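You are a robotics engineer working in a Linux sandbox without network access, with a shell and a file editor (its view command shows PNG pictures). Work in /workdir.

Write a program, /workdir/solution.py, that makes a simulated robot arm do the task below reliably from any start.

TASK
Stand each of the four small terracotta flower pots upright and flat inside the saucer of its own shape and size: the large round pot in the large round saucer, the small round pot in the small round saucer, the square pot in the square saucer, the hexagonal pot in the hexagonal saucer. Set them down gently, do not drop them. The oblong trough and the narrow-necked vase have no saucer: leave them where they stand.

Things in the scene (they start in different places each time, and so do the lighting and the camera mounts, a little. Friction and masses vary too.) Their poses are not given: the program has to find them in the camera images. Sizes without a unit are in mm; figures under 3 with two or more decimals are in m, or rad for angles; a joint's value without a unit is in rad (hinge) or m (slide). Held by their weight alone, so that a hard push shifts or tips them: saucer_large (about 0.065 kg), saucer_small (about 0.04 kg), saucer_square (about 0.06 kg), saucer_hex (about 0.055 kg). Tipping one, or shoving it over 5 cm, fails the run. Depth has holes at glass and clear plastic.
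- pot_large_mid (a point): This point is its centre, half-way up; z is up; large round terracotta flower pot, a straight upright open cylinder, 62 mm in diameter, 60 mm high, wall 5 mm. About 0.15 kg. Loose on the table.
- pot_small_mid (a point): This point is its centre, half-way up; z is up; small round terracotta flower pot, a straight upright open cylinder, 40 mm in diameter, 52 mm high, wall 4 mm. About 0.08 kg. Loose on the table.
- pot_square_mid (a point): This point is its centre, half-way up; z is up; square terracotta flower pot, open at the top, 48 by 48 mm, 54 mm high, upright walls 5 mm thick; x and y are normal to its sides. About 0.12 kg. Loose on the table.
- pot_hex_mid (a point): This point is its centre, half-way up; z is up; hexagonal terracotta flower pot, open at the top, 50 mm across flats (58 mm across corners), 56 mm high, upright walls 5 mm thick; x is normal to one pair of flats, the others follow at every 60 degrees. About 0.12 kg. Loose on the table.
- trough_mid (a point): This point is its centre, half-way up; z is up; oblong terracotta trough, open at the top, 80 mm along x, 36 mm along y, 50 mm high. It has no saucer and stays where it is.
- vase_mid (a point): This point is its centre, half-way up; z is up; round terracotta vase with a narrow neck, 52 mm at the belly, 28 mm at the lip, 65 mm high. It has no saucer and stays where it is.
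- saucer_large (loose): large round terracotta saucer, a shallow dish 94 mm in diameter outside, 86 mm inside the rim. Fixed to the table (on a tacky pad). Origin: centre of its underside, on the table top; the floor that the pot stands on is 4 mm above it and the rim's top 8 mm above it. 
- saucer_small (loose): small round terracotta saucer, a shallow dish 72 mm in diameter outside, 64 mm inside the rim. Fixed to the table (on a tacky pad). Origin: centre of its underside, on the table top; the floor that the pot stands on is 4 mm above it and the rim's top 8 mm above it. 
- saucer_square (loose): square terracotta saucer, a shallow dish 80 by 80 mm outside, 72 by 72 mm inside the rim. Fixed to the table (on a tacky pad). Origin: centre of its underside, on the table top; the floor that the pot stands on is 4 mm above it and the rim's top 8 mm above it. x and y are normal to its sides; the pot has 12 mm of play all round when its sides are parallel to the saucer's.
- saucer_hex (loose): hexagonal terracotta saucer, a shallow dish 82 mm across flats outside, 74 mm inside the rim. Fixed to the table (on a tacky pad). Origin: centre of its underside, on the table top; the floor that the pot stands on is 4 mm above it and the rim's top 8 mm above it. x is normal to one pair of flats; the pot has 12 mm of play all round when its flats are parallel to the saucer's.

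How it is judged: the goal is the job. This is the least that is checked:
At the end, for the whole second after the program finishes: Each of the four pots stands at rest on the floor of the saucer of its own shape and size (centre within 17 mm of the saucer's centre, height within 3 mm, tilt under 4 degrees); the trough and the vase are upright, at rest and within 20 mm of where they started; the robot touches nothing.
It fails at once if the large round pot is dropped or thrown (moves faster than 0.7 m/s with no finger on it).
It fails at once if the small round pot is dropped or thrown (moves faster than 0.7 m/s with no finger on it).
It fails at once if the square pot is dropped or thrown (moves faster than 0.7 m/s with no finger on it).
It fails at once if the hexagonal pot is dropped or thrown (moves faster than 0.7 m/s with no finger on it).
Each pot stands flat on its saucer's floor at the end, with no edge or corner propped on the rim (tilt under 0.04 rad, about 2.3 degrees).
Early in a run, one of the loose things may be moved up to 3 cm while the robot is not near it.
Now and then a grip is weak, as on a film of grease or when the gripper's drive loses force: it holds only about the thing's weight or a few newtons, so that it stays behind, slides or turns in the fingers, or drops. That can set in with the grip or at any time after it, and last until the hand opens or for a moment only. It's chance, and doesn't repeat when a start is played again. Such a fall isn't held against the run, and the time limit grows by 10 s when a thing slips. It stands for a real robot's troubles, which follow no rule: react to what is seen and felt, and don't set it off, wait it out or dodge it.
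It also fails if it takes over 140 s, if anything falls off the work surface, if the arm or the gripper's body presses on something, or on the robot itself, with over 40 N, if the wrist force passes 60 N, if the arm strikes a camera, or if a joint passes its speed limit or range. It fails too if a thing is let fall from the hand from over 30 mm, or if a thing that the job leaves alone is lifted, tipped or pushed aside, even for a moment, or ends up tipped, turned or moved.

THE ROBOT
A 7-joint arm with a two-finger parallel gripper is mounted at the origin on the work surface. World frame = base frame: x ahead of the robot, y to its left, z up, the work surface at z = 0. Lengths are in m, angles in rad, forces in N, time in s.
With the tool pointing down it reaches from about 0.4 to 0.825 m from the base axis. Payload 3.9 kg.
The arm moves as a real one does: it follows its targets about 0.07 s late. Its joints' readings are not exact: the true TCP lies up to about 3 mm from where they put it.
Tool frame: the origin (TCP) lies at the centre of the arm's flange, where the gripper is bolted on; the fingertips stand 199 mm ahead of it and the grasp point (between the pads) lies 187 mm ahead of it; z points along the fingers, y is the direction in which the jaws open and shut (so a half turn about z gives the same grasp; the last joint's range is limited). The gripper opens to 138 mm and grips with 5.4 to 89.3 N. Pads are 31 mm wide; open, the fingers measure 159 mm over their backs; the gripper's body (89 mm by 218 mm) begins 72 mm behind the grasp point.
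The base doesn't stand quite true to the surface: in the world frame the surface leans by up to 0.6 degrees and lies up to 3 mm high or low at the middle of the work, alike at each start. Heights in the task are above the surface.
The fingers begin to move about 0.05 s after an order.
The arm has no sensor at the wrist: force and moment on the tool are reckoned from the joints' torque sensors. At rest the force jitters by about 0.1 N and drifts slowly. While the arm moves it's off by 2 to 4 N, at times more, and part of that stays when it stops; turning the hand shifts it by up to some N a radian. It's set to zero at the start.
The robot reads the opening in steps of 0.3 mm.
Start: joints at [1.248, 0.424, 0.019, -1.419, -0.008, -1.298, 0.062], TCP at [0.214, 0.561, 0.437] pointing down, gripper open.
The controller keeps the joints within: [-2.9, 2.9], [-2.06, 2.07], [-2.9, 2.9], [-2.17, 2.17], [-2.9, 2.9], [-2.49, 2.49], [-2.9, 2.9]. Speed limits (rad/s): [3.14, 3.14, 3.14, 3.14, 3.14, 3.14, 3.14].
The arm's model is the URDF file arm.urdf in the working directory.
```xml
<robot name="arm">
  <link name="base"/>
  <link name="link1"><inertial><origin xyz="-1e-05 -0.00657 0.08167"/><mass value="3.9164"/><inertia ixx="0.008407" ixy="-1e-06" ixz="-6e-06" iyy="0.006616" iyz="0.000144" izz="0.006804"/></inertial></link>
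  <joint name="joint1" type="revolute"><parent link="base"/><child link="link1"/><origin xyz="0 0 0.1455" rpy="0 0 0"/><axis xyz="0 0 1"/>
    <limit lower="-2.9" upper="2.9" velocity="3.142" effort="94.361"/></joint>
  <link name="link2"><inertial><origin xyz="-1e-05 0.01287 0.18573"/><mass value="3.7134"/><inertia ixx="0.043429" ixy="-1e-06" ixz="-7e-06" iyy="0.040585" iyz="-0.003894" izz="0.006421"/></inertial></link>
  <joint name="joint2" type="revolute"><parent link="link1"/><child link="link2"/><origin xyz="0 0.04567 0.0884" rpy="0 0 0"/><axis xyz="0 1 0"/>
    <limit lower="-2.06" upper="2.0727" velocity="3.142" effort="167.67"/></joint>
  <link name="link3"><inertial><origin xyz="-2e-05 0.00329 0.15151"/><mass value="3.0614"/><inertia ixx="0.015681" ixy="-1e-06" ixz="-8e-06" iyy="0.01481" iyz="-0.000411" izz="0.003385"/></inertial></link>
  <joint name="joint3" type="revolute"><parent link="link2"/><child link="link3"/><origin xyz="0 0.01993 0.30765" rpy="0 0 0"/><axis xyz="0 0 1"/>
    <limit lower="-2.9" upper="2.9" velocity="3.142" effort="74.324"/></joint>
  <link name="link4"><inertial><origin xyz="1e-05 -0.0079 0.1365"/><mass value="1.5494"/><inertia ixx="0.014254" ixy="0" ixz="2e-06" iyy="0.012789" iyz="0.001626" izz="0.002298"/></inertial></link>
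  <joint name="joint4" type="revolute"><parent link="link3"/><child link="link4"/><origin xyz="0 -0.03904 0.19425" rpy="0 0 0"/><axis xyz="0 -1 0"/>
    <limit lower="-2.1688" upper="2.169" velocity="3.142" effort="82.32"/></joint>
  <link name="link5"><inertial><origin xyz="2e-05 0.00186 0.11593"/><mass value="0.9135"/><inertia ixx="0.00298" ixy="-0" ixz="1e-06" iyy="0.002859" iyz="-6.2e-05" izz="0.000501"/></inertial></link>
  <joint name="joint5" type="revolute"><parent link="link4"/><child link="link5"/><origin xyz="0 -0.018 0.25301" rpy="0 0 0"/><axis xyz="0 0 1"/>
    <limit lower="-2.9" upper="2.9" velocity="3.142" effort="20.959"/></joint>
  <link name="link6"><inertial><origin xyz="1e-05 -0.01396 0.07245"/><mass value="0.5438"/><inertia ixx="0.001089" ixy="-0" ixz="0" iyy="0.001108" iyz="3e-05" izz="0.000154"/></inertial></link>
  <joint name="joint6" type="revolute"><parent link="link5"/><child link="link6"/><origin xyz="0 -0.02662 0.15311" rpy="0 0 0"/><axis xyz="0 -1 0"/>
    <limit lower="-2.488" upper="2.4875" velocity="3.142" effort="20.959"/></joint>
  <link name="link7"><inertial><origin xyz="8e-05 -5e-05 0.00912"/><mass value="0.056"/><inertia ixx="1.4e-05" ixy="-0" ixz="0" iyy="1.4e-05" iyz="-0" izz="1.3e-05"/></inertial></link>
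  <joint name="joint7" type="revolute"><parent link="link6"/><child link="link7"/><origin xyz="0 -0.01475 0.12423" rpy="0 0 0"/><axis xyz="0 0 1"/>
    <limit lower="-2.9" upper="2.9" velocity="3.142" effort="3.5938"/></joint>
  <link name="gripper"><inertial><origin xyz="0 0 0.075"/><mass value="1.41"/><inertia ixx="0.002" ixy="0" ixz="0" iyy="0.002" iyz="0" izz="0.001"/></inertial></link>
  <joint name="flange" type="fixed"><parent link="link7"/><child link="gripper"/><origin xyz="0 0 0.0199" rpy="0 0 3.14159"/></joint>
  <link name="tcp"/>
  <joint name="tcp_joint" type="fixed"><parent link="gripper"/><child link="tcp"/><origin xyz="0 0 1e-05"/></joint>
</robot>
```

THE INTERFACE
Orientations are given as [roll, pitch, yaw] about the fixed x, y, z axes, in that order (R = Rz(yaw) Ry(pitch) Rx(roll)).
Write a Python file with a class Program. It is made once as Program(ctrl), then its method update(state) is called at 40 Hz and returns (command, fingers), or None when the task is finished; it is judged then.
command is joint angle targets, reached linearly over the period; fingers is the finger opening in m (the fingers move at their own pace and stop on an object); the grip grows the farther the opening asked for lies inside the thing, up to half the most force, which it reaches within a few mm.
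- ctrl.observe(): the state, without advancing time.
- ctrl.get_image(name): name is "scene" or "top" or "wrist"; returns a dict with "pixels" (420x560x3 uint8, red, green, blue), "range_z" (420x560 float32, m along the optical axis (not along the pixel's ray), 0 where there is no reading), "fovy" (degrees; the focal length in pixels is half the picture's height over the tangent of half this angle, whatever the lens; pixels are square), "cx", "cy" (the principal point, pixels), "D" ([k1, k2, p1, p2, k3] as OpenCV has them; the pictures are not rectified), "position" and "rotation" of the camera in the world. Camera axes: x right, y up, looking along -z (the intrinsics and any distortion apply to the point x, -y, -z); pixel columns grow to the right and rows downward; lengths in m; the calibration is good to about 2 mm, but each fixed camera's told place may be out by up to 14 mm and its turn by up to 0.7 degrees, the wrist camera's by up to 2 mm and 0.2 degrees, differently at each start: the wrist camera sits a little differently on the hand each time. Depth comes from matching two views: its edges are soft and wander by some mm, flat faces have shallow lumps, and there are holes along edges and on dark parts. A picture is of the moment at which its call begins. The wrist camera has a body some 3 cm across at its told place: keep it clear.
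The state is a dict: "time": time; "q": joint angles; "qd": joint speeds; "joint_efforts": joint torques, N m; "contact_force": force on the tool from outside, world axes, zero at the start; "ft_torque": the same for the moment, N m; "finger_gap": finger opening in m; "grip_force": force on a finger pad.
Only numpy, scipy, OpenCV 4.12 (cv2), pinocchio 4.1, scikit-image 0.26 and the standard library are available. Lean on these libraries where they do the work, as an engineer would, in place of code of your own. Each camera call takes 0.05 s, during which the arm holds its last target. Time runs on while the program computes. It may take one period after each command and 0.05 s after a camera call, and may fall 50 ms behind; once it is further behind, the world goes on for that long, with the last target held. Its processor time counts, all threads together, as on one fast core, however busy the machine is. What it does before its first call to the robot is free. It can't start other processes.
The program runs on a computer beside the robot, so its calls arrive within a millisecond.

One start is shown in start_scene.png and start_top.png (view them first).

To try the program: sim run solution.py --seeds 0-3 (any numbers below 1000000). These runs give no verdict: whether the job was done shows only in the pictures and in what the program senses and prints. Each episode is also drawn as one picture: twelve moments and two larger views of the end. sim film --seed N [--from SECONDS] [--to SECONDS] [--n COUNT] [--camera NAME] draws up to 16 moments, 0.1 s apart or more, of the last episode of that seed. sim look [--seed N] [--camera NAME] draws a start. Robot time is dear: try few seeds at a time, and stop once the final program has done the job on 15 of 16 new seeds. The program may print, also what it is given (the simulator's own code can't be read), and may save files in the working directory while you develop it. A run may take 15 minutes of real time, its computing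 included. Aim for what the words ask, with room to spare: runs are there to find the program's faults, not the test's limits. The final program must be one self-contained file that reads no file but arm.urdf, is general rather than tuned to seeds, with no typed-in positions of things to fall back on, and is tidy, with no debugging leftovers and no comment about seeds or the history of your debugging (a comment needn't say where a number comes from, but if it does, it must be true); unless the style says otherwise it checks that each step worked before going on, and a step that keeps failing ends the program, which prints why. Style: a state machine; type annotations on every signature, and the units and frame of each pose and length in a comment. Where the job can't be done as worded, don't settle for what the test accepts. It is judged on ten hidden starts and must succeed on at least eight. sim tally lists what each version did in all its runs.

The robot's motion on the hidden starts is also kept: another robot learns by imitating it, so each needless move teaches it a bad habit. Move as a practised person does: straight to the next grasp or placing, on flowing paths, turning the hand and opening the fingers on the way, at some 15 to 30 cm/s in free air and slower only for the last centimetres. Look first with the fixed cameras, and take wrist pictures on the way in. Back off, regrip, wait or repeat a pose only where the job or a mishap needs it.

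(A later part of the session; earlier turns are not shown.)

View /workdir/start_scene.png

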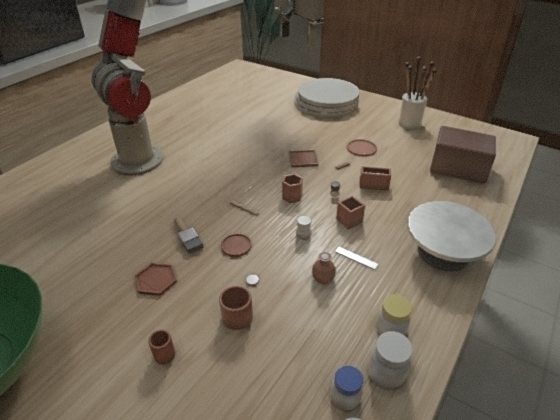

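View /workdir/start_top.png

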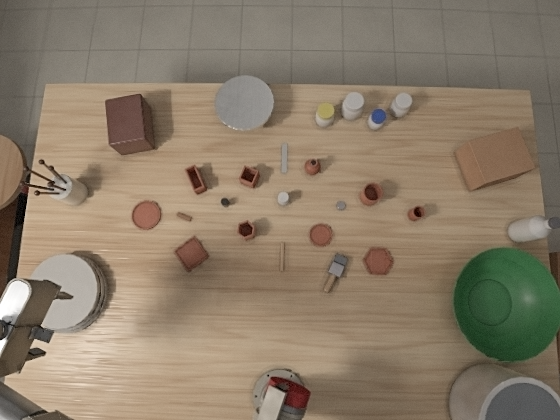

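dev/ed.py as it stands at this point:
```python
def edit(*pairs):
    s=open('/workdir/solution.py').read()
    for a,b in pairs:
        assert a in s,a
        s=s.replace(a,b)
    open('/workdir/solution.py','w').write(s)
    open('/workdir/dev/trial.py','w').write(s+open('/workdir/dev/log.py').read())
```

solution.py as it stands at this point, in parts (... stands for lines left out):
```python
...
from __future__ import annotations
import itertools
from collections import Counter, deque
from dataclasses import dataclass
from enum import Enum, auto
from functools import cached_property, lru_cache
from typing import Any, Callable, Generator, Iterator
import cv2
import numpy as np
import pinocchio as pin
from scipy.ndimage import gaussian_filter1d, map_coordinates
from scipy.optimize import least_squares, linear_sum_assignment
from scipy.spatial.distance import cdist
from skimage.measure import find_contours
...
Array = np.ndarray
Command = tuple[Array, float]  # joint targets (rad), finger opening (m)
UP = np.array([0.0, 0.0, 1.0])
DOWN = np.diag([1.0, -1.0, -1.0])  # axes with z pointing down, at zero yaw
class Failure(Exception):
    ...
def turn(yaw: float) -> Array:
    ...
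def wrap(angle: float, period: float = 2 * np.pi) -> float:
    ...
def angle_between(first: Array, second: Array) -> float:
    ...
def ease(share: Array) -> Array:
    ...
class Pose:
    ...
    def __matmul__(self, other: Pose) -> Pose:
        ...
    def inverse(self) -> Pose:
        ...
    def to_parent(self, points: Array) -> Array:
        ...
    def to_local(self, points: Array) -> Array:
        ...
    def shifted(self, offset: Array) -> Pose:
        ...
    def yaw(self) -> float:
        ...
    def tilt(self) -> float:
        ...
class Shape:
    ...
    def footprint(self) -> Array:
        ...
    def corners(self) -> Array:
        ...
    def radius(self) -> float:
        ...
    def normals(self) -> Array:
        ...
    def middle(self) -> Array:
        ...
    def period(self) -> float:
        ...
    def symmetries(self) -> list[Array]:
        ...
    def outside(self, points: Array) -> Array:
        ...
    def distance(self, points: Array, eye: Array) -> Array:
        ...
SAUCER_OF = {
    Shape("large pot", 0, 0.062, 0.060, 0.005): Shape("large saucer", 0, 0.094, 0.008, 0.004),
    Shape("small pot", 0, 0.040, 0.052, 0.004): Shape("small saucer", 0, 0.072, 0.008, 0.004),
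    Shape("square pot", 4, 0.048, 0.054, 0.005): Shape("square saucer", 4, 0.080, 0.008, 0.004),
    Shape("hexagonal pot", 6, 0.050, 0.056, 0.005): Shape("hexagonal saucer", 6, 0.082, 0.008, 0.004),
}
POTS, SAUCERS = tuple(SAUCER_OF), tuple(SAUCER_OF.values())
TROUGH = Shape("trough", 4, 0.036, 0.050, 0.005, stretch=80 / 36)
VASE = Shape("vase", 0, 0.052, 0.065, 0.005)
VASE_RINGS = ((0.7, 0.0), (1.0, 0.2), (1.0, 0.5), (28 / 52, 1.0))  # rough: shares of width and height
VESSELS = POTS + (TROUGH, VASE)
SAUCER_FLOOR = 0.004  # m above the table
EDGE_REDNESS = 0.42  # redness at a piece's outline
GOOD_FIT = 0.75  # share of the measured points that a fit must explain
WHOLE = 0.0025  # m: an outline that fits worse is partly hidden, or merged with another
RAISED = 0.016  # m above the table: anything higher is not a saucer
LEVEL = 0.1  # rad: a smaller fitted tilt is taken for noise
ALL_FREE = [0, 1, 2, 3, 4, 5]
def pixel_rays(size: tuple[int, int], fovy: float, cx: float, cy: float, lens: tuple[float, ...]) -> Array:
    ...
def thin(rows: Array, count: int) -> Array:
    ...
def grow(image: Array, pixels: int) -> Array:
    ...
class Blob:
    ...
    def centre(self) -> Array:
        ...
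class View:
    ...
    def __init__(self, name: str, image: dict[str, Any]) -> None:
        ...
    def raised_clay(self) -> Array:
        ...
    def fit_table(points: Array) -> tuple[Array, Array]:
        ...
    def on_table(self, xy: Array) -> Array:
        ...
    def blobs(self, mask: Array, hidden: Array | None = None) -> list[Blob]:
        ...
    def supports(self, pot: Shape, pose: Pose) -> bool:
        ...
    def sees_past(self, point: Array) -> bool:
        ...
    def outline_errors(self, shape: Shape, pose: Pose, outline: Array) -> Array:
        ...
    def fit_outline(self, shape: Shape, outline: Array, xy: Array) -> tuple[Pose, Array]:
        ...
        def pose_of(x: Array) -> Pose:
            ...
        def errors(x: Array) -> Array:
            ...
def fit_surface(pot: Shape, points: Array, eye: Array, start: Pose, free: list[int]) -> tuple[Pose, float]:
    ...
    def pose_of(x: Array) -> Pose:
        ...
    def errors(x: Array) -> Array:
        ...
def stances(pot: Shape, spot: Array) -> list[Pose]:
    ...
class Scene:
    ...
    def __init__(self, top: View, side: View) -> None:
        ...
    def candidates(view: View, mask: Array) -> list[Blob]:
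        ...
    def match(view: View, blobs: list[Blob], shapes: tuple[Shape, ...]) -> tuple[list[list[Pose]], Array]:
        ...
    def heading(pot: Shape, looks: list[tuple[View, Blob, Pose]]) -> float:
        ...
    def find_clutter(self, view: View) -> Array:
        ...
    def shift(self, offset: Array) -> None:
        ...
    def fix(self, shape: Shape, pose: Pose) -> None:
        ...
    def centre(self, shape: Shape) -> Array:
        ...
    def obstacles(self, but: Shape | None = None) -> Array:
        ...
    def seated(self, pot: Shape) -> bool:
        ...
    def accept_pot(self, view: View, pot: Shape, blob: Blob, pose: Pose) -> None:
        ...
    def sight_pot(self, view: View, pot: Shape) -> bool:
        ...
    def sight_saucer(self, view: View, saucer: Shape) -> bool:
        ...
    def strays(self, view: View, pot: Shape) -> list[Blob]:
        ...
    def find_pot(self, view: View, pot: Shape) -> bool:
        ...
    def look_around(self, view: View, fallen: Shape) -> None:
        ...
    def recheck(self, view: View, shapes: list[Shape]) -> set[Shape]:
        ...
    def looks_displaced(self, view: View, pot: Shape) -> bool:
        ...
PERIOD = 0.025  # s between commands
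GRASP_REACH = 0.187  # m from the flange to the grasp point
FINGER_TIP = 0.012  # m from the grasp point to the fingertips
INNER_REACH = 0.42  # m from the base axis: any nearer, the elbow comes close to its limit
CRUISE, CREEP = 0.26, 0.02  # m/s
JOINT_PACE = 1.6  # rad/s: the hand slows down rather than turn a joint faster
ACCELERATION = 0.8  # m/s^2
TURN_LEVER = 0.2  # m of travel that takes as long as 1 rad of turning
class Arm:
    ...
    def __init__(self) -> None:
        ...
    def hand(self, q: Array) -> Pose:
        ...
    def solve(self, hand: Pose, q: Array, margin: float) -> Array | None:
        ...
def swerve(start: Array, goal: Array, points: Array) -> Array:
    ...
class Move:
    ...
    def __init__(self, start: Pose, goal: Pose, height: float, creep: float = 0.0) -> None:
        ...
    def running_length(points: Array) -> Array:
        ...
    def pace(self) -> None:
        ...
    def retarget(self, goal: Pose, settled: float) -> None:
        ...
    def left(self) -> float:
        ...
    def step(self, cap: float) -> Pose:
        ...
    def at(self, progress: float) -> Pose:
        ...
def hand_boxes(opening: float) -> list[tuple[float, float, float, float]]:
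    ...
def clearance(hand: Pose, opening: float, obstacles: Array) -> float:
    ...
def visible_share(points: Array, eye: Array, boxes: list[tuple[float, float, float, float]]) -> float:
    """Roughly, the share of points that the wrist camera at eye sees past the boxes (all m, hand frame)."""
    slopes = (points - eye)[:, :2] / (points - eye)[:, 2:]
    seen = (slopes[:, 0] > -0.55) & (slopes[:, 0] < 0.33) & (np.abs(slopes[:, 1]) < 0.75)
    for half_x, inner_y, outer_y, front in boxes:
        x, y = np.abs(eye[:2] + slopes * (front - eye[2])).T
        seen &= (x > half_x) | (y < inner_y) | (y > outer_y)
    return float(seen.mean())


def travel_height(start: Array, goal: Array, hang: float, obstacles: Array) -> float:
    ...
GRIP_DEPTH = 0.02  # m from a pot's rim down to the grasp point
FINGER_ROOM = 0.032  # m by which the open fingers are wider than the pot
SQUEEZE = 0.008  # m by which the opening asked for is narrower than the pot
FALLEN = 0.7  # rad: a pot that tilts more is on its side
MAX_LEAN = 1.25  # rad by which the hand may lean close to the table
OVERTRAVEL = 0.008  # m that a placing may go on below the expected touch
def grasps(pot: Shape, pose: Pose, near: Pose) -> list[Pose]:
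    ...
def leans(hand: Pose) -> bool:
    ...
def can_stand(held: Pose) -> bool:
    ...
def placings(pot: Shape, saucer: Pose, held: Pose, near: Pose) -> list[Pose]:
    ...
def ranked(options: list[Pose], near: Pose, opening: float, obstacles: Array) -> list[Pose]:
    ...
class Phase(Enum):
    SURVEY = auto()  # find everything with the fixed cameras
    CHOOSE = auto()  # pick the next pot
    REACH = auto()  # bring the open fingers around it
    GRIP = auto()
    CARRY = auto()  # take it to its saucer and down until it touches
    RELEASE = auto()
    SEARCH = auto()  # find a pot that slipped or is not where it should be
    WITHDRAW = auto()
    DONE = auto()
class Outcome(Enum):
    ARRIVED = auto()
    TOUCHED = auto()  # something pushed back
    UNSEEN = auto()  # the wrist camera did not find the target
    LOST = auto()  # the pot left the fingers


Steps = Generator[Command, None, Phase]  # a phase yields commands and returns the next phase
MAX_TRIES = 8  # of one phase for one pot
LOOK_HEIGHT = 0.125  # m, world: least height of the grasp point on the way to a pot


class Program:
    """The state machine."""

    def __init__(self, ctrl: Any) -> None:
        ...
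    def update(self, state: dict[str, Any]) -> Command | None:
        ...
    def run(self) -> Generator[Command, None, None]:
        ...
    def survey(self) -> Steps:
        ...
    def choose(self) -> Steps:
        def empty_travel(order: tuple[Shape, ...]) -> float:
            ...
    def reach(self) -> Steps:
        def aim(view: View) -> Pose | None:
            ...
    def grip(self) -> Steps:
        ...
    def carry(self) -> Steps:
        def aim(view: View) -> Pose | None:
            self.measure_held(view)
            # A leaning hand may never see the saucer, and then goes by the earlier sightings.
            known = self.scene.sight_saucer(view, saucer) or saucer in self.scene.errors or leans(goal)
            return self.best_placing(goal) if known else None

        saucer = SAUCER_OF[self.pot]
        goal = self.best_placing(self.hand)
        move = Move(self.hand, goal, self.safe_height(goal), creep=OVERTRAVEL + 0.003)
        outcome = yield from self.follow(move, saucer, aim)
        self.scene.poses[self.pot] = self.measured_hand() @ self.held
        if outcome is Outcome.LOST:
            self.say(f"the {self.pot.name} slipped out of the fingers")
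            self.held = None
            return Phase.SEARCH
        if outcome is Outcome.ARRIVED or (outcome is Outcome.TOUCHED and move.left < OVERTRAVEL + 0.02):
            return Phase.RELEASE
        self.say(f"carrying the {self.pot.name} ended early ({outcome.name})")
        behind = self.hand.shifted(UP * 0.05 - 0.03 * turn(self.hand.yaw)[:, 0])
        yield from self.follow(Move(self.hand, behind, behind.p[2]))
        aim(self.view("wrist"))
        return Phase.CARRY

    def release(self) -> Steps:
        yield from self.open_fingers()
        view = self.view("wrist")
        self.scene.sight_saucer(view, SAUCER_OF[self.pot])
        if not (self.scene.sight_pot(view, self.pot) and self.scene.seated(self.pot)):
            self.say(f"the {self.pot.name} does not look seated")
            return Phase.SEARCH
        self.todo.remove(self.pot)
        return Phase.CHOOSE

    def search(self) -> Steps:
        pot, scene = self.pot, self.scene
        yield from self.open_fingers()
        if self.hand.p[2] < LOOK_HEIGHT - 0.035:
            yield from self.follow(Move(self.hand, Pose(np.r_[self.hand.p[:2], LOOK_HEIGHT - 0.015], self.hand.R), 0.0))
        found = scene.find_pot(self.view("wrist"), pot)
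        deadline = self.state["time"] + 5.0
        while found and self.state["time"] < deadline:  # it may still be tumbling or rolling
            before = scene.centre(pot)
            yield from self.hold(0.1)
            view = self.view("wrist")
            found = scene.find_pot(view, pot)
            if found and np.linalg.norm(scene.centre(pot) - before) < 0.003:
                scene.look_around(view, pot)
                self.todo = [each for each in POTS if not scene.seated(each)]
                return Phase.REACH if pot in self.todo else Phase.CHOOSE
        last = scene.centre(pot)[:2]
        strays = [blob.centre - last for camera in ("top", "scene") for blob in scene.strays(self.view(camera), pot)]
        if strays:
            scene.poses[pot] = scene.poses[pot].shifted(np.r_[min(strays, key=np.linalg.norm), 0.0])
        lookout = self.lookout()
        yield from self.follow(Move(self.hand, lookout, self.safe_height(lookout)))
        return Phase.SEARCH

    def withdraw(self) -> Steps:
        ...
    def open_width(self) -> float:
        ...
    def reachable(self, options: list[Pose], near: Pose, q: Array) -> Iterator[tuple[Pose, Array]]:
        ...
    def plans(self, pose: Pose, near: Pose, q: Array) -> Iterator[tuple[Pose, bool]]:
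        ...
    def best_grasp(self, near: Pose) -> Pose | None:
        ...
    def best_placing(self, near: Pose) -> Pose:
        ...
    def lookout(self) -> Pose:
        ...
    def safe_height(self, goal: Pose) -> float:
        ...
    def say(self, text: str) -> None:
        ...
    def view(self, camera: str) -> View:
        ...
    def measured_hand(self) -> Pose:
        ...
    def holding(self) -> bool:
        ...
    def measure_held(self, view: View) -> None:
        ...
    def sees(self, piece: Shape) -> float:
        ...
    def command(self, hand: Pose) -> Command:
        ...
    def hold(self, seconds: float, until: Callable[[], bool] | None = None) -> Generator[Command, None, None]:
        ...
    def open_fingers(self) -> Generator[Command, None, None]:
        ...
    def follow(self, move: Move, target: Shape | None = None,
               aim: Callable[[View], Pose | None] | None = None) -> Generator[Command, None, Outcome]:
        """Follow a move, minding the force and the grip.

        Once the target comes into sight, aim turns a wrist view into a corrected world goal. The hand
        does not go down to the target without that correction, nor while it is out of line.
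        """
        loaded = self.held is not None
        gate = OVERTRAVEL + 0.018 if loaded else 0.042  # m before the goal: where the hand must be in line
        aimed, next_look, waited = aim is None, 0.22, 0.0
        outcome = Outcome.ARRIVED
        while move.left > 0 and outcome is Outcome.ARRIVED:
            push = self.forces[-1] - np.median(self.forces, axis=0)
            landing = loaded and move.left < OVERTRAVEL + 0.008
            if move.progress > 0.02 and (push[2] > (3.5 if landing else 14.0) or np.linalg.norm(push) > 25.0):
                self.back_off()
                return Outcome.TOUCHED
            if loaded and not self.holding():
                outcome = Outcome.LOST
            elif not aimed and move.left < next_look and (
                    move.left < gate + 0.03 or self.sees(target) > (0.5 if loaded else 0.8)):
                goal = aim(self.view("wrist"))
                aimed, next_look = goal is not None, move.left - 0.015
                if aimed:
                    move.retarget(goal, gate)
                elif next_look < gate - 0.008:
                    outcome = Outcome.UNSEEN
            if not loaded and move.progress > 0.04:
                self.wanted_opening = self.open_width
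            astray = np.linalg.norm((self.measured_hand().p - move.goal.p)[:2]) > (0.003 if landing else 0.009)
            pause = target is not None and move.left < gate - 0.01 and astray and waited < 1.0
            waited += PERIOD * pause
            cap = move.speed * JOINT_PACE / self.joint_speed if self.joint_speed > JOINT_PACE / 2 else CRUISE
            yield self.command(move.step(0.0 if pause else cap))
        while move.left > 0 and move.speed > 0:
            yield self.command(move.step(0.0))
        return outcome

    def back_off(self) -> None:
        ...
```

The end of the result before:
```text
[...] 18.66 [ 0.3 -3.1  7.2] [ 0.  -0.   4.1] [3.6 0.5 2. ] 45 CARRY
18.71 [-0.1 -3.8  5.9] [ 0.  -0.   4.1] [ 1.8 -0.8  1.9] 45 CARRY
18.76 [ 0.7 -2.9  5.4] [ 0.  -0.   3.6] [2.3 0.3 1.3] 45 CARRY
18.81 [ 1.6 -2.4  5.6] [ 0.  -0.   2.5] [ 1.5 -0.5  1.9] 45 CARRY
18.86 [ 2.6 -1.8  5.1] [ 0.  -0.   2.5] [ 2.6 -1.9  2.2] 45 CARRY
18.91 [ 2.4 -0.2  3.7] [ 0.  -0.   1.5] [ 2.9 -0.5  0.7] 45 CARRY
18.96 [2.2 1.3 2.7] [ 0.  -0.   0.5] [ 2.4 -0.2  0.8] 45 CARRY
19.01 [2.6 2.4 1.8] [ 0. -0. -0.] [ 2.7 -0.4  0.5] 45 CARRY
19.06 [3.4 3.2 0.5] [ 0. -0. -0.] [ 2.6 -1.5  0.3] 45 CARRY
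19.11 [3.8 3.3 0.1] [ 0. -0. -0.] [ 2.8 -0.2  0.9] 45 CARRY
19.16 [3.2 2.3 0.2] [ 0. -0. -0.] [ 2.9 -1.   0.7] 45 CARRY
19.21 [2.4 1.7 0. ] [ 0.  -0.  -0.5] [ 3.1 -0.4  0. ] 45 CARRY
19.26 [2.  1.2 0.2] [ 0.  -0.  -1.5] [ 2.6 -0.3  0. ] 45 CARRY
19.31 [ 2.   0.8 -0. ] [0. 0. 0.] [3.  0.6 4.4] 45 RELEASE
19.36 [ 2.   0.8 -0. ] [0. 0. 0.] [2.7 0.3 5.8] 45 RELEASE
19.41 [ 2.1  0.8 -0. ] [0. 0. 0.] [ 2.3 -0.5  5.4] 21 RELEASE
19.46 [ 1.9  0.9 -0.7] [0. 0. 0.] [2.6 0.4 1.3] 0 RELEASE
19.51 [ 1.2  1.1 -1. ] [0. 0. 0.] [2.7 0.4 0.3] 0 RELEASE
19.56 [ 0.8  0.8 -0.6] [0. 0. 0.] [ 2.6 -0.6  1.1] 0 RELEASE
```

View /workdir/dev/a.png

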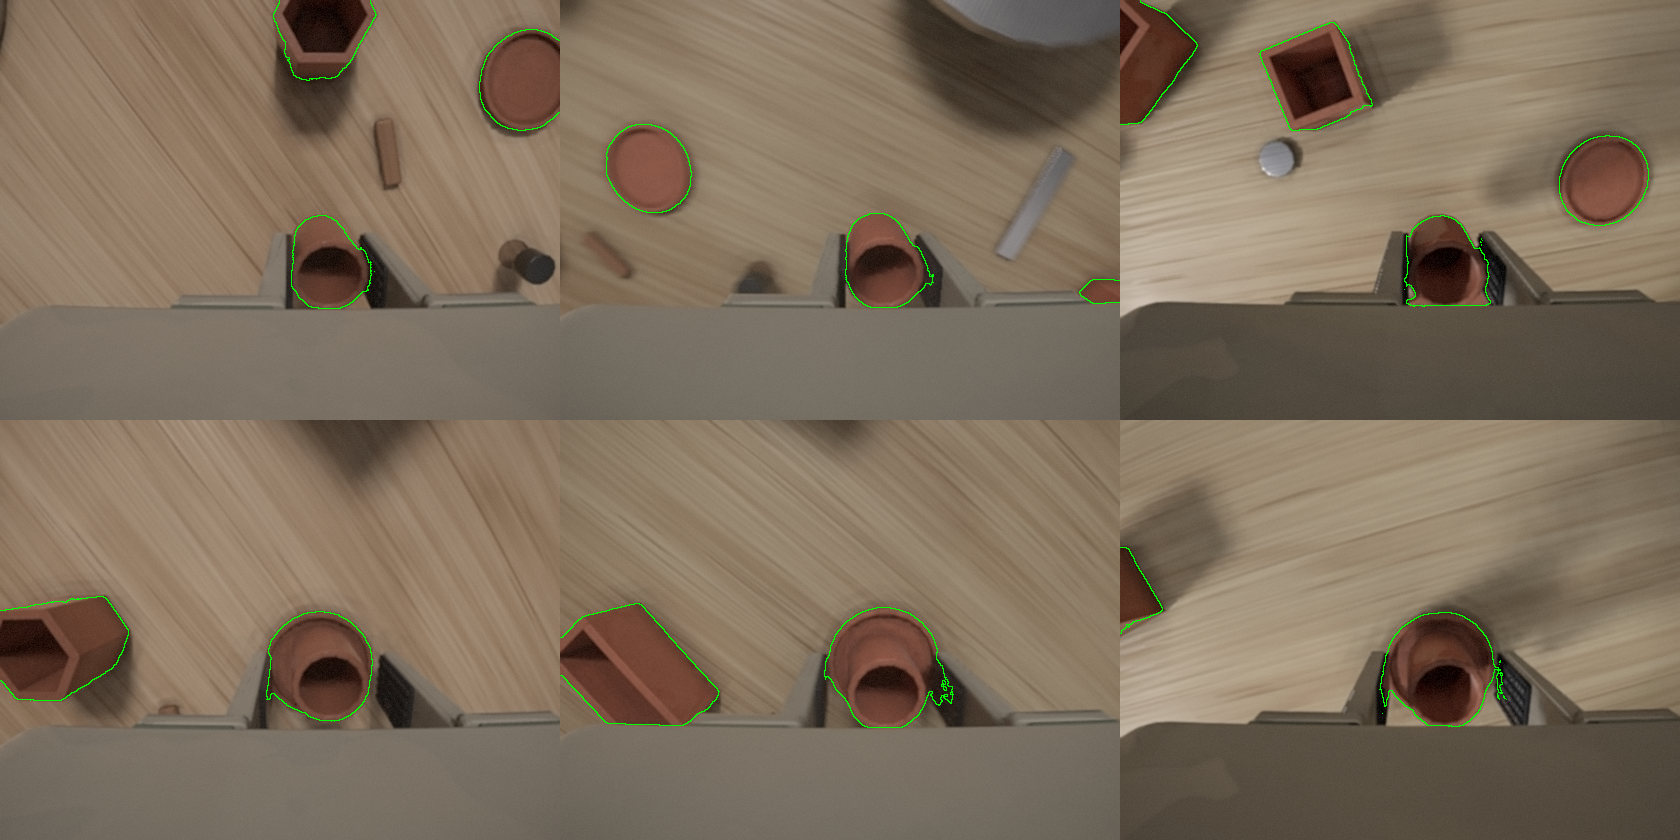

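```bash
cd /workdir/dev; python3 - <<'E'
from ed import edit
s=open('../solution.py').read()
def cut(a,b): i=s.index(a); return s[i:s.index(b,i)]
edit(("(np.abs(slopes[:, 1]) < 0.75)","(np.abs(slopes[:, 1]) < 0.55)"),
("aimed, next_look, waited = aim is None, 0.22, 0.0","next_look = 0.16 if loaded else 0.2  # m before the goal: farther off, a picture is too inexact\n        aimed, looked_at, waited = aim is None, -1.0, 0.0  # times in s"),
('''            if move.progress > 0.02 and (push[2] > (3.5 if landing else 14.0) or np.linalg.norm(push) > 25.0):
''','''            calm = self.state["time"] > looked_at + 0.3  # the hold for a picture jolts the force reading
            pushed = push[2] > (TOUCH_FORCE if landing and calm else BUMP_FORCE) or np.linalg.norm(push) > 2 * BUMP_FORCE
            if pushed and move.progress > 0.02:
'''),
('''                goal = aim(self.view("wrist"))
''','''                goal, looked_at = aim(self.view("wrist")), self.state["time"]
'''),
("(0.003 if landing","(0.004 if landing"),
("LOOK_HEIGHT = 0.125 ","TOUCH_FORCE, BUMP_FORCE = 3.5, 14.0  # N: the rise that means a pot has landed, or the hand has hit something\nLOOK_HEIGHT = 0.125 "),
("move.left < OVERTRAVEL + 0.02)","move.left < OVERTRAVEL + 0.008)"),
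(cut("        if not (self.scene.sight_pot(view, self.pot) and self.scene.seated","        self.todo.remove(self.pot)"),'''        if not self.scene.sight_pot(view, self.pot):
            self.say(f"the {self.pot.name} is not where it was set down")
            return Phase.SEARCH
        if not self.scene.seated(self.pot):
            self.say(f"the {self.pot.name} is not seated yet")
            return Phase.REACH
        miss = np.linalg.norm((self.scene.centre(self.pot) - self.scene.centre(SAUCER_OF[self.pot]))[:2])
        self.say(f"the {self.pot.name} stands in its saucer, {miss * 1000:.0f} mm off centre")
'''),
("                self.todo = [each for each in POTS if not scene.seated(each)]","                self.todo = [each for each in POTS if not scene.seated(each)]"),
)
E
cat trial.py inject.py > trial_drop.py; cd ..; awk 'length>120{print FILENAME":"FNR": "length}' solution.py; sed -n '/^class Phase/,$p' solution.py; sim run dev/trial_drop.py --seeds 11-12 | grep -v "  fix"
```

```text
solution.py:319: 123
solution.py:562: 122
solution.py:792: 124
solution.py:1081: 122
solution.py:1151: 121
class Phase(Enum):
    SURVEY = auto()  # find everything with the fixed cameras
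    CHOOSE = auto()  # pick the next pot
    REACH = auto()  # bring the open fingers around it
    GRIP = auto()
    CARRY = auto()  # take it to its saucer and down until it touches
    RELEASE = auto()
    SEARCH = auto()  # find a pot that slipped or is not where it should be
    WITHDRAW = auto()
    DONE = auto()


class Outcome(Enum):
    ARRIVED = auto()
    TOUCHED = auto()  # something pushed back
    UNSEEN = auto()  # the wrist camera did not find the target
    LOST = auto()  # the pot left the fingers


Steps = Generator[Command, None, Phase]  # a phase yields commands and returns the next phase
MAX_TRIES = 8  # of one phase for one pot
TOUCH_FORCE, BUMP_FORCE = 3.5, 14.0  # N: the rise that means a pot has landed, or the hand has hit something
LOOK_HEIGHT = 0.125  # m, world: least height of the grasp point on the way to a pot


class Program:
    """The state machine."""

    def __init__(self, ctrl: Any) -> None:
        self.arm = Arm()
        self.ctrl = ctrl
        self.state: dict[str, Any] = ctrl.observe()
        self.q = np.array(self.state["q"])  # rad, as commanded
        self.joint_speed = 0.0  # rad/s, of the fastest joint, as commanded
        self.hand = self.arm.hand(self.q)  # world, as commanded
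        self.opening = self.wanted_opening = float(self.state["finger_gap"])  # m
        self.forces: deque[Array] = deque(maxlen=14)  # N, world: the latest readings
        self.eye = np.zeros(3)  # m, hand frame: the wrist camera
        self.scene: Scene
        self.todo = list(POTS)
        self.pot = POTS[0]
        self.held: Pose | None = None  # hand frame: the pot in the fingers
        self.phase = Phase.SURVEY
        self.commands = self.run()

    def update(self, state: dict[str, Any]) -> Command | None:
        self.state = state
        self.forces.append(np.array(state["contact_force"]))
        return next(self.commands, None)

    def run(self) -> Generator[Command, None, None]:
        """Run phase after phase until the job is done or cannot be."""
        phases = {Phase.SURVEY: self.survey, Phase.CHOOSE: self.choose, Phase.REACH: self.reach,
                  Phase.GRIP: self.grip, Phase.CARRY: self.carry, Phase.RELEASE: self.release,
                  Phase.SEARCH: self.search, Phase.WITHDRAW: self.withdraw}
        tries: Counter[tuple[Phase, Shape]] = Counter()
        try:
            while self.phase is not Phase.DONE:
                tries[self.phase, self.pot] += 1
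                if tries[self.phase, self.pot] > MAX_TRIES:
                    raise Failure(f"step {self.phase.name} keeps failing")
                self.phase = yield from phases[self.phase]()
            self.say("all four pots stand in their saucers")
        except Failure as failure:
            self.say(f"giving up: {failure}")

    # -------- phases

    def survey(self) -> Steps:
        self.eye = self.hand.to_local(np.array(self.ctrl.get_image("wrist")["position"]))
        try:
            self.scene = Scene(self.view("top"), self.view("scene"))
        except Failure as failure:
            self.say(str(failure))
            yield from self.hold(0.3)
            return Phase.SURVEY
        return Phase.CHOOSE

    def choose(self) -> Steps:
        def empty_travel(order: tuple[Shape, ...]) -> float:
            starts = [self.hand.p] + [self.scene.centre(SAUCER_OF[pot]) for pot in order]
            return sum(np.linalg.norm(self.scene.centre(pot) - start) for pot, start in zip(order, starts))

        yield self.command(self.hand)
        if not self.todo:
            return Phase.WITHDRAW
        for order in sorted(itertools.permutations(self.todo), key=empty_travel):
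            self.pot = order[0]
            if self.best_grasp(self.hand) is not None:
                return Phase.REACH
        raise Failure(f"there is no free grasp of the {self.pot.name} within reach")

    def reach(self) -> Steps:
        def aim(view: View) -> Pose | None:
            to_fetch = self.scene.sight_pot(view, self.pot) and not self.scene.seated(self.pot)
            return self.best_grasp(goal) if to_fetch else None

        goal = self.best_grasp(self.hand)
        if goal is None:  # another pot may be in the way
            return Phase.CHOOSE
        height = max(LOOK_HEIGHT, self.safe_height(goal))
        if np.linalg.norm((goal.p - self.hand.p)[:2]) < 0.02:
            height = goal.p[2] + 0.06
        outcome = yield from self.follow(Move(self.hand, goal, height), self.pot, aim)
        if outcome is not Outcome.ARRIVED:
            self.say(f"reaching for the {self.pot.name} ended early ({outcome.name})")
            return Phase.SEARCH
        yield from self.hold(0.6, lambda: np.linalg.norm(self.measured_hand().p - self.hand.p) < 0.003)
        return Phase.GRIP

    def grip(self) -> Steps:
        pot = self.pot
        self.wanted_opening = pot.width - SQUEEZE
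        yield from self.hold(0.7, lambda: self.opening < pot.width - SQUEEZE / 2)
        # While the fingers finish closing, see whether anything still to be visited has been moved.
        waiting = self.todo + [SAUCER_OF[each] for each in self.todo]
        if SAUCER_OF[pot] not in self.scene.recheck(self.view("top"), waiting):
            self.scene.recheck(self.view("scene"), [SAUCER_OF[pot]])
        yield from self.hold(0.3, lambda: self.state["grip_force"] > 10)
        if not (self.holding() and self.state["finger_gap"] < 2 * pot.radius + 0.003):
            self.say(f"the fingers did not close on the {pot.name}")
            return Phase.SEARCH
        held = self.measured_hand().inverse() @ self.scene.poses[pot]
        self.held = held.shifted(-held.to_parent(pot.middle) * (0, 1, 0))  # the jaws centre it
        return Phase.CARRY

    def carry(self) -> Steps:
        def aim(view: View) -> Pose | None:
            self.measure_held(view)
            # A leaning hand may never see the saucer, and then goes by the earlier sightings.
            known = self.scene.sight_saucer(view, saucer) or saucer in self.scene.errors or leans(goal)
            return self.best_placing(goal) if known else None

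        saucer = SAUCER_OF[self.pot]
        goal = self.best_placing(self.hand)
        move = Move(self.hand, goal, self.safe_height(goal), creep=OVERTRAVEL + 0.003)
        outcome = yield from self.follow(move, saucer, aim)
        self.scene.poses[self.pot] = self.measured_hand() @ self.held
        if outcome is Outcome.LOST:
            self.say(f"the {self.pot.name} slipped out of the fingers")
            self.held = None
            return Phase.SEARCH
        if outcome is Outcome.ARRIVED or (outcome is Outcome.TOUCHED and move.left < OVERTRAVEL + 0.008):
            return Phase.RELEASE
        self.say(f"carrying the {self.pot.name} ended early ({outcome.name})")
        behind = self.hand.shifted(UP * 0.05 - 0.03 * turn(self.hand.yaw)[:, 0])
        yield from self.follow(Move(self.hand, behind, behind.p[2]))
        aim(self.view("wrist"))
        return Phase.CARRY

    def release(self) -> Steps:
        yield from self.open_fingers()
        view = self.view("wrist")
        self.scene.sight_saucer(view, SAUCER_OF[self.pot])
        if not self.scene.sight_pot(view, self.pot):
            self.say(f"the {self.pot.name} is not where it was set down")
            return Phase.SEARCH
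        if not self.scene.seated(self.pot):
            self.say(f"the {self.pot.name} is not seated yet")
            return Phase.REACH
        miss = np.linalg.norm((self.scene.centre(self.pot) - self.scene.centre(SAUCER_OF[self.pot]))[:2])
        self.say(f"the {self.pot.name} stands in its saucer, {miss * 1000:.0f} mm off centre")
        self.todo.remove(self.pot)
        return Phase.CHOOSE

    def search(self) -> Steps:
        pot, scene = self.pot, self.scene
        yield from self.open_fingers()
        if self.hand.p[2] < LOOK_HEIGHT - 0.035:
            yield from self.follow(Move(self.hand, Pose(np.r_[self.hand.p[:2], LOOK_HEIGHT - 0.015], self.hand.R), 0.0))
        found = scene.find_pot(self.view("wrist"), pot)
        deadline = self.state["time"] + 5.0
        while found and self.state["time"] < deadline:  # it may still be tumbling or rolling
            before = scene.centre(pot)
            yield from self.hold(0.1)
            view = self.view("wrist")
            found = scene.find_pot(view, pot)
            if found and np.linalg.norm(scene.centre(pot) - before) < 0.003:
                scene.look_around(view, pot)
                self.todo = [each for each in POTS if not scene.seated(each)]
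                return Phase.REACH if pot in self.todo else Phase.CHOOSE
        last = scene.centre(pot)[:2]
        strays = [blob.centre - last for camera in ("top", "scene") for blob in scene.strays(self.view(camera), pot)]
        if strays:
            scene.poses[pot] = scene.poses[pot].shifted(np.r_[min(strays, key=np.linalg.norm), 0.0])
        lookout = self.lookout()
        yield from self.follow(Move(self.hand, lookout, self.safe_height(lookout)))
        return Phase.SEARCH

    def withdraw(self) -> Steps:
        yield from self.follow(Move(self.hand, self.hand.shifted(UP * 0.07), 0.0))
        views = [self.view("top"), self.view("scene")]
        self.todo = [pot for pot in POTS
                     if pot is not self.pot and any(self.scene.looks_displaced(view, pot) for view in views)]
        if not self.todo:
            return Phase.DONE
        self.say(f"the {self.todo[0].name} has been displaced")
        return Phase.CHOOSE

    # -------- planning

    @property
    def open_width(self) -> float:
        """The finger opening (m) that goes around the present pot."""
        lying_on_flat = self.pot.sides == 6 and self.scene.poses[self.pot].tilt > FALLEN
        return (2 * self.pot.radius if lying_on_flat else self.pot.width) + FINGER_ROOM

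    def reachable(self, options: list[Pose], near: Pose, q: Array) -> Iterator[tuple[Pose, Array]]:
        """Those world poses that the hand can go to from joints q (rad), best first, each with its joints."""
        for hand in ranked(options, near, self.open_width, self.scene.obstacles(self.pot)):
            joints: Array | None = q
            move = Move(self.arm.hand(q), hand, LOOK_HEIGHT)
            for progress in np.linspace(0, move.left, 8)[1:]:
                joints = None if joints is None else self.arm.solve(move.at(progress), joints, 0.05)
            if joints is not None:
                yield hand, joints

    def plans(self, pose: Pose, near: Pose, q: Array) -> Iterator[tuple[Pose, bool]]:
        """Grasps of the pot at a world pose that can also place it, from near (world) and joints q (rad).

        Each is the hand's world pose, and whether it can stand the pot upright. The best come first.
        """
        saucer = self.scene.poses[SAUCER_OF[self.pot]]
        for hand, joints in self.reachable(grasps(self.pot, pose, near), near, q):
            held = hand.inverse() @ pose
            if any(self.reachable(placings(self.pot, saucer, held, hand), hand, joints)):
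                yield hand, can_stand(held)

    def best_grasp(self, near: Pose) -> Pose | None:
        """The world pose, close to near (world), in which to take the pot, if there is one."""
        fallback = None
        for hand, stands in self.plans(self.scene.poses[self.pot], near, self.q):
            if stands:
                return hand
            fallback = fallback or hand
        return fallback

    def best_placing(self, near: Pose) -> Pose:
        """The world pose, close to near (world), at which to aim the hand to set the held pot down.

        A pot that must be laid on its side is turned so that the next grasp can stand it up.
        """
        options = placings(self.pot, self.scene.poses[SAUCER_OF[self.pot]], self.held, near)
        for hand, joints in self.reachable(options, near, self.q):
            if can_stand(self.held) or any(stands for _, stands in self.plans(hand @ self.held, hand, joints)):
                return hand.shifted(-UP * OVERTRAVEL)
        raise Failure(f"there is no room for the hand at the {SAUCER_OF[self.pot].name}")

    def lookout(self) -> Pose:
        """A world pose of the hand from which to take another look at the pot."""
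        pose, centre = self.scene.poses[self.pot], self.scene.centre(self.pot)
        ahead, aside = centre * (1, 1, 0), np.zeros(3)
        if FALLEN < pose.tilt < np.pi - FALLEN:  # view it from beyond the end that has not been tried
            axis = pose.R[:, 2]
            beyond = (self.hand.to_parent(self.eye) - centre)[:2] @ axis[:2]
            aside = axis * np.copysign(0.14, beyond if abs(beyond) < 0.09 else -beyond)
            ahead = np.cross(UP, axis) * np.copysign(1.0, np.cross(UP, axis) @ (centre + self.hand.R[:, 0] / 2))
        facing = turn(np.arctan2(ahead[1], ahead[0]))
        spot = (centre + aside - 0.05 * facing[:, 0])[:2]
        spot *= np.clip(np.linalg.norm(spot), INNER_REACH, 0.8) / np.linalg.norm(spot)
        return Pose(np.r_[spot, 0.15], facing @ DOWN)

    def safe_height(self, goal: Pose) -> float:
        """Height (m, world) of the grasp point at which to travel to a world pose."""
        if self.held is None:
            hang, obstacles = FINGER_TIP, self.scene.obstacles()
        else:
            corners = self.held.to_parent(self.pot.corners)
            hang = max(-(corners @ hand.R[2]).min() for hand in (self.hand, goal))
            obstacles = self.scene.obstacles(self.pot)
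        height = travel_height(self.hand.p, goal.p, hang, obstacles)
        return max(height, 0.14) if leans(self.hand) or leans(goal) else height  # the body then hangs low

    # -------- sensing

    def say(self, text: str) -> None:
        print(f"{self.state['time']:.1f} s: {text}")

    def view(self, camera: str) -> View:
        view = View(camera, self.ctrl.get_image(camera))
        if camera == "wrist":  # the pads can mirror a pot's colour
            x, y, z = self.measured_hand().to_local(view.points[view.clay]).T
            across_finger = np.abs(y) - self.state["finger_gap"] / 2
            view.clay[view.clay] = (np.abs(x) > 0.02) | (z > FINGER_TIP + 0.003) | (np.abs(across_finger - 0.006) > 0.009)
        return view

    def measured_hand(self) -> Pose:
        """World pose of the hand by the joint readings."""
        return self.arm.hand(np.array(self.state["q"]))

    def holding(self) -> bool:
        """Whether something as wide as the pot keeps the fingers apart."""
        return self.state["finger_gap"] > self.pot.width - 0.6 * SQUEEZE

    def measure_held(self, view: View) -> None:
        """Update the pot's pose in the hand from a wrist view, as it may have slid or turned."""
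        points = self.measured_hand().to_local(view.points[view.raised_clay])
        points = points[(np.linalg.norm(points, axis=1) < 0.065) & (np.abs(points[:, 1]) < self.pot.radius + 0.005)]
        if len(points) < 600:
            return
        held, share = fit_surface(self.pot, points, self.eye, self.held, [0, 1, 2, 4])
        if (self.held.inverse() @ held).tilt < LEVEL:
            held, share = fit_surface(self.pot, points, self.eye, self.held, [0, 1, 2])
        if share >= GOOD_FIT:
            self.held = held

    def sees(self, piece: Shape) -> float:
        """The share of a piece's rim that the wrist camera should see now."""
        boxes = hand_boxes(self.state["finger_gap"])
        if self.held is not None:
            boxes += [(self.pot.radius, 0.0, self.pot.radius + 0.005, z) for z in (-GRIP_DEPTH, self.held.p[2])]
        rim = self.scene.poses[piece].to_parent(piece.footprint + UP * piece.height)
        return visible_share(self.measured_hand().to_local(rim), self.eye, boxes)

    # -------- acting

    def command(self, hand: Pose) -> Command:
        """The command for a world pose of the hand, with the fingers easing to the wanted opening."""
        q = self.arm.solve(hand, self.q, 0.02)
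        if q is None or np.abs(q - self.q).max() > 2.8 * PERIOD:
            raise Failure("the arm cannot follow the path")
        self.joint_speed = np.abs(q - self.q).max() / PERIOD
        self.q, self.hand = q, hand
        self.opening += float(np.clip(self.wanted_opening - self.opening, -0.004, 0.004))
        return self.q, self.opening

    def hold(self, seconds: float, until: Callable[[], bool] | None = None) -> Generator[Command, None, None]:
        """Keep the hand still for some seconds, or until a condition is met."""
        for _ in range(round(seconds / PERIOD)):
            if until is not None and until():
                return
            yield self.command(self.hand)

    def open_fingers(self) -> Generator[Command, None, None]:
        self.held, self.wanted_opening = None, self.open_width
        yield from self.hold(0.8, lambda: self.state["finger_gap"] > self.wanted_opening - 0.012)

    def follow(self, move: Move, target: Shape | None = None,
               aim: Callable[[View], Pose | None] | None = None) -> Generator[Command, None, Outcome]:
        """Follow a move, minding the force and the grip.

        Once the target comes into sight, aim turns a wrist view into a corrected world goal. The hand
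        does not go down to the target without that correction, nor while it is out of line.
        """
        loaded = self.held is not None
        gate = OVERTRAVEL + 0.018 if loaded else 0.042  # m before the goal: where the hand must be in line
        next_look = 0.16 if loaded else 0.2  # m before the goal: farther off, a picture is too inexact
        aimed, looked_at, waited = aim is None, -1.0, 0.0  # times in s
        outcome = Outcome.ARRIVED
        while move.left > 0 and outcome is Outcome.ARRIVED:
            push = self.forces[-1] - np.median(self.forces, axis=0)
            landing = loaded and move.left < OVERTRAVEL + 0.008
            calm = self.state["time"] > looked_at + 0.3  # the hold for a picture jolts the force reading
            pushed = push[2] > (TOUCH_FORCE if landing and calm else BUMP_FORCE) or np.linalg.norm(push) > 2 * BUMP_FORCE
            if pushed and move.progress > 0.02:
                self.back_off()
                return Outcome.TOUCHED
            if loaded and not self.holding():
                outcome = Outcome.LOST
            elif not aimed and move.left < next_look and (
                    move.left < gate + 0.03 or self.sees(target) > (0.5 if loaded else 0.8)):
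                goal, looked_at = aim(self.view("wrist")), self.state["time"]
                aimed, next_look = goal is not None, move.left - 0.015
                if aimed:
                    move.retarget(goal, gate)
                elif next_look < gate - 0.008:
                    outcome = Outcome.UNSEEN
            if not loaded and move.progress > 0.04:
                self.wanted_opening = self.open_width
            astray = np.linalg.norm((self.measured_hand().p - move.goal.p)[:2]) > (0.004 if landing else 0.009)
            pause = target is not None and move.left < gate - 0.01 and astray and waited < 1.0
            waited += PERIOD * pause
            cap = move.speed * JOINT_PACE / self.joint_speed if self.joint_speed > JOINT_PACE / 2 else CRUISE
            yield self.command(move.step(0.0 if pause else cap))
        while move.left > 0 and move.speed > 0:
            yield self.command(move.step(0.0))
        return outcome

    def back_off(self) -> None:
        """Stop pressing: aim for the height that the hand has really reached."""
        self.hand = self.hand.shifted(UP * np.clip(self.measured_hand().p[2] - self.hand.p[2], 0.0, 0.015))
seed 11: ran (43.0 s, 2.42 s of it while the program computed)
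  peaks (forces smoothed over 0.04 s; joint_speed as a share of its limit): {'wrist_N': 7.23, 'joint_speed': 0.55}
  printed:
    log 21
    INJECT 4.4667
    4.9 s: the small pot slipped out of the fingers
       miss find_pot small pot
       SEAT small pot [-0.8  4.2 23.2] 0.00
       SEAT small pot [-4.6  4.9 22.5] 0.00
       moved top large pot [  5.3 -19.7   0. ]
       miss sight_saucer small saucer
       miss sight_saucer small saucer
       SEAT small pot [0.7 1.2 1.1] 0.00
    12.9 s: the small pot stands in its saucer, 1 mm off centre
    INJECT 17.2083
    17.7 s: the hexagonal pot slipped out of the fingers
       SEAT small pot [0.7 1.2 1.1] 0.00
       SEAT hexagonal pot [-4.1 -1.2  4. ] -0.01
    23.6 s: the hexagonal pot stands in its saucer, 4 mm off centre
    INJECT 26.7667
    27.3 s: the square pot slipped out of the fingers
       miss find_pot square pot
       SEAT small pot [0.7 1.2 1.1] 0.00
       SEAT hexagonal pot [-4.1 -1.2  4. ] -0.01
       miss sight_pot large pot
       miss sight_pot large pot
       miss sight_pot large pot
    31.5 s: reaching for the large pot ended early (UNSEEN)
       miss sight_pot square pot
       SEAT small pot [0.7 1.2 1.1] 0.00
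       SEAT hexagonal pot [-4.1 -1.2  4. ] -0.01
       miss sight_pot large pot
       miss sight_pot large pot
    32.9 s: reaching for the large pot ended early (UNSEEN)
       miss sight_pot square pot
       SEAT small pot [0.7 1.2 1.1] 0.00
       SEAT hexagonal pot [-4.1 -1.2  4. ] -0.01
       miss sight_pot large pot
       miss sight_pot large pot
    34.1 s: reaching for the large pot ended early (UNSEEN)
       miss sight_pot square pot
       SEAT small pot [0.7 1.2 1.1] 0.00
       SEAT hexagonal pot [-4.1 -1.2  4. ] -0.01
       miss sight_pot large pot
       miss sight_pot large pot
    35.5 s: reaching for the large pot ended early (UNSEEN)
       miss sight_pot square pot
       SEAT small pot [0.7 1.2 1.1] 0.00
       SEAT hexagonal pot [-4.1 -1.2  4. ] -0.01
       miss sight_pot large pot
       miss sight_pot large pot
    36.8 s: reaching for the large pot ended early (UNSEEN)
       miss sight_pot square pot
       SEAT small pot [0.7 1.2 1.1] 0.00
       SEAT hexagonal pot [-4.1 -1.2  4. ] -0.01
       miss sight_pot large pot
       miss sight_pot large pot
    38.2 s: reaching for the large pot ended early (UNSEEN)
       miss sight_pot square pot
       SEAT small pot [0.7 1.2 1.1] 0.00
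       SEAT hexagonal pot [-4.1 -1.2  4. ] -0.01
       miss sight_pot large pot
       miss sight_pot large pot
    39.5 s: reaching for the large pot ended early (UNSEEN)
       SEAT small pot [0.7 1.2 1.1] 0.00
       SEAT hexagonal pot [-4.1 -1.2  4. ] -0.01
       miss sight_pot large pot
       miss sight_pot large pot
    40.8 s: reaching for the large pot ended early (UNSEEN)
       SEAT small pot [0.7 1.2 1.1] 0.00
       SEAT hexagonal pot [-4.1 -1.2  4. ] -0.01
    41.5 s: giving up: step REACH keeps failing
seed 12: ran (51.98 s, 1.16 s of it while the program computed)
  peaks (forces smoothed over 0.04 s; joint_speed as a share of its limit): {'wrist_N': 14.53, 'joint_speed': 0.55}
  printed:
    log 20
       moved top small saucer [21.6  8.8  0. ]
    INJECT 4.2583
    4.7 s: the large pot slipped out of the fingers
       SEAT large pot [-0.4  1.7  4. ] 0.00
    9.5 s: the large pot stands in its saucer, 2 mm off centre
    INJECT 13.7333
    14.0 s: carrying the small pot ended early (TOUCHED)
    14.3 s: the small pot slipped out of the fingers
       SEAT large pot [-0.4  1.7  4. ] 0.00
       SEAT small pot [-13.1  20.3   7.3] 0.00
       SEAT small pot [-11.9  19.8   7. ] 0.00
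       SEAT small pot [-0.   1.6  4. ] 0.00
    19.0 s: the small pot stands in its saucer, 2 mm off centre
    INJECT 22.75
    23.2 s: the hexagonal pot slipped out of the fingers
       miss find_pot hexagonal pot
       SEAT large pot [-0.4  1.7  4. ] 0.00
       SEAT small pot [-0.   1.6  4. ] 0.00
       SEAT hexagonal pot [2.6 2.3 4. ] 0.00
    29.7 s: the hexagonal pot stands in its saucer, 3 mm off centre
    33.1 s: the square pot slipped out of the fingers
       SEAT large pot [-0.4  1.7  4. ] 0.00
       SEAT small pot [-0.   1.6  4. ] 0.00
       SEAT hexagonal pot [2.6 2.3 4. ] 0.00
    INJECT 35.8333
    36.4 s: the square pot slipped out of the fingers
       SEAT large pot [-0.4  1.7  4. ] 0.00
       SEAT small pot [-0.   1.6  4. ] 0.00
       SEAT hexagonal pot [2.6 2.3 4. ] 0.00
    43.1 s: the square pot is not seated yet
       miss sight_saucer square saucer
       SEAT square pot [ 0.5 -1.3  3.1] -0.01
    49.7 s: the square pot stands in its saucer, 1 mm off centre
    50.6 s: all four pots stand in their saucers
seed 11 drawn, picture: /workdir/pics/film_24_11.png
seed 12 drawn, picture: /workdir/pics/film_24_12.png
2 run
```

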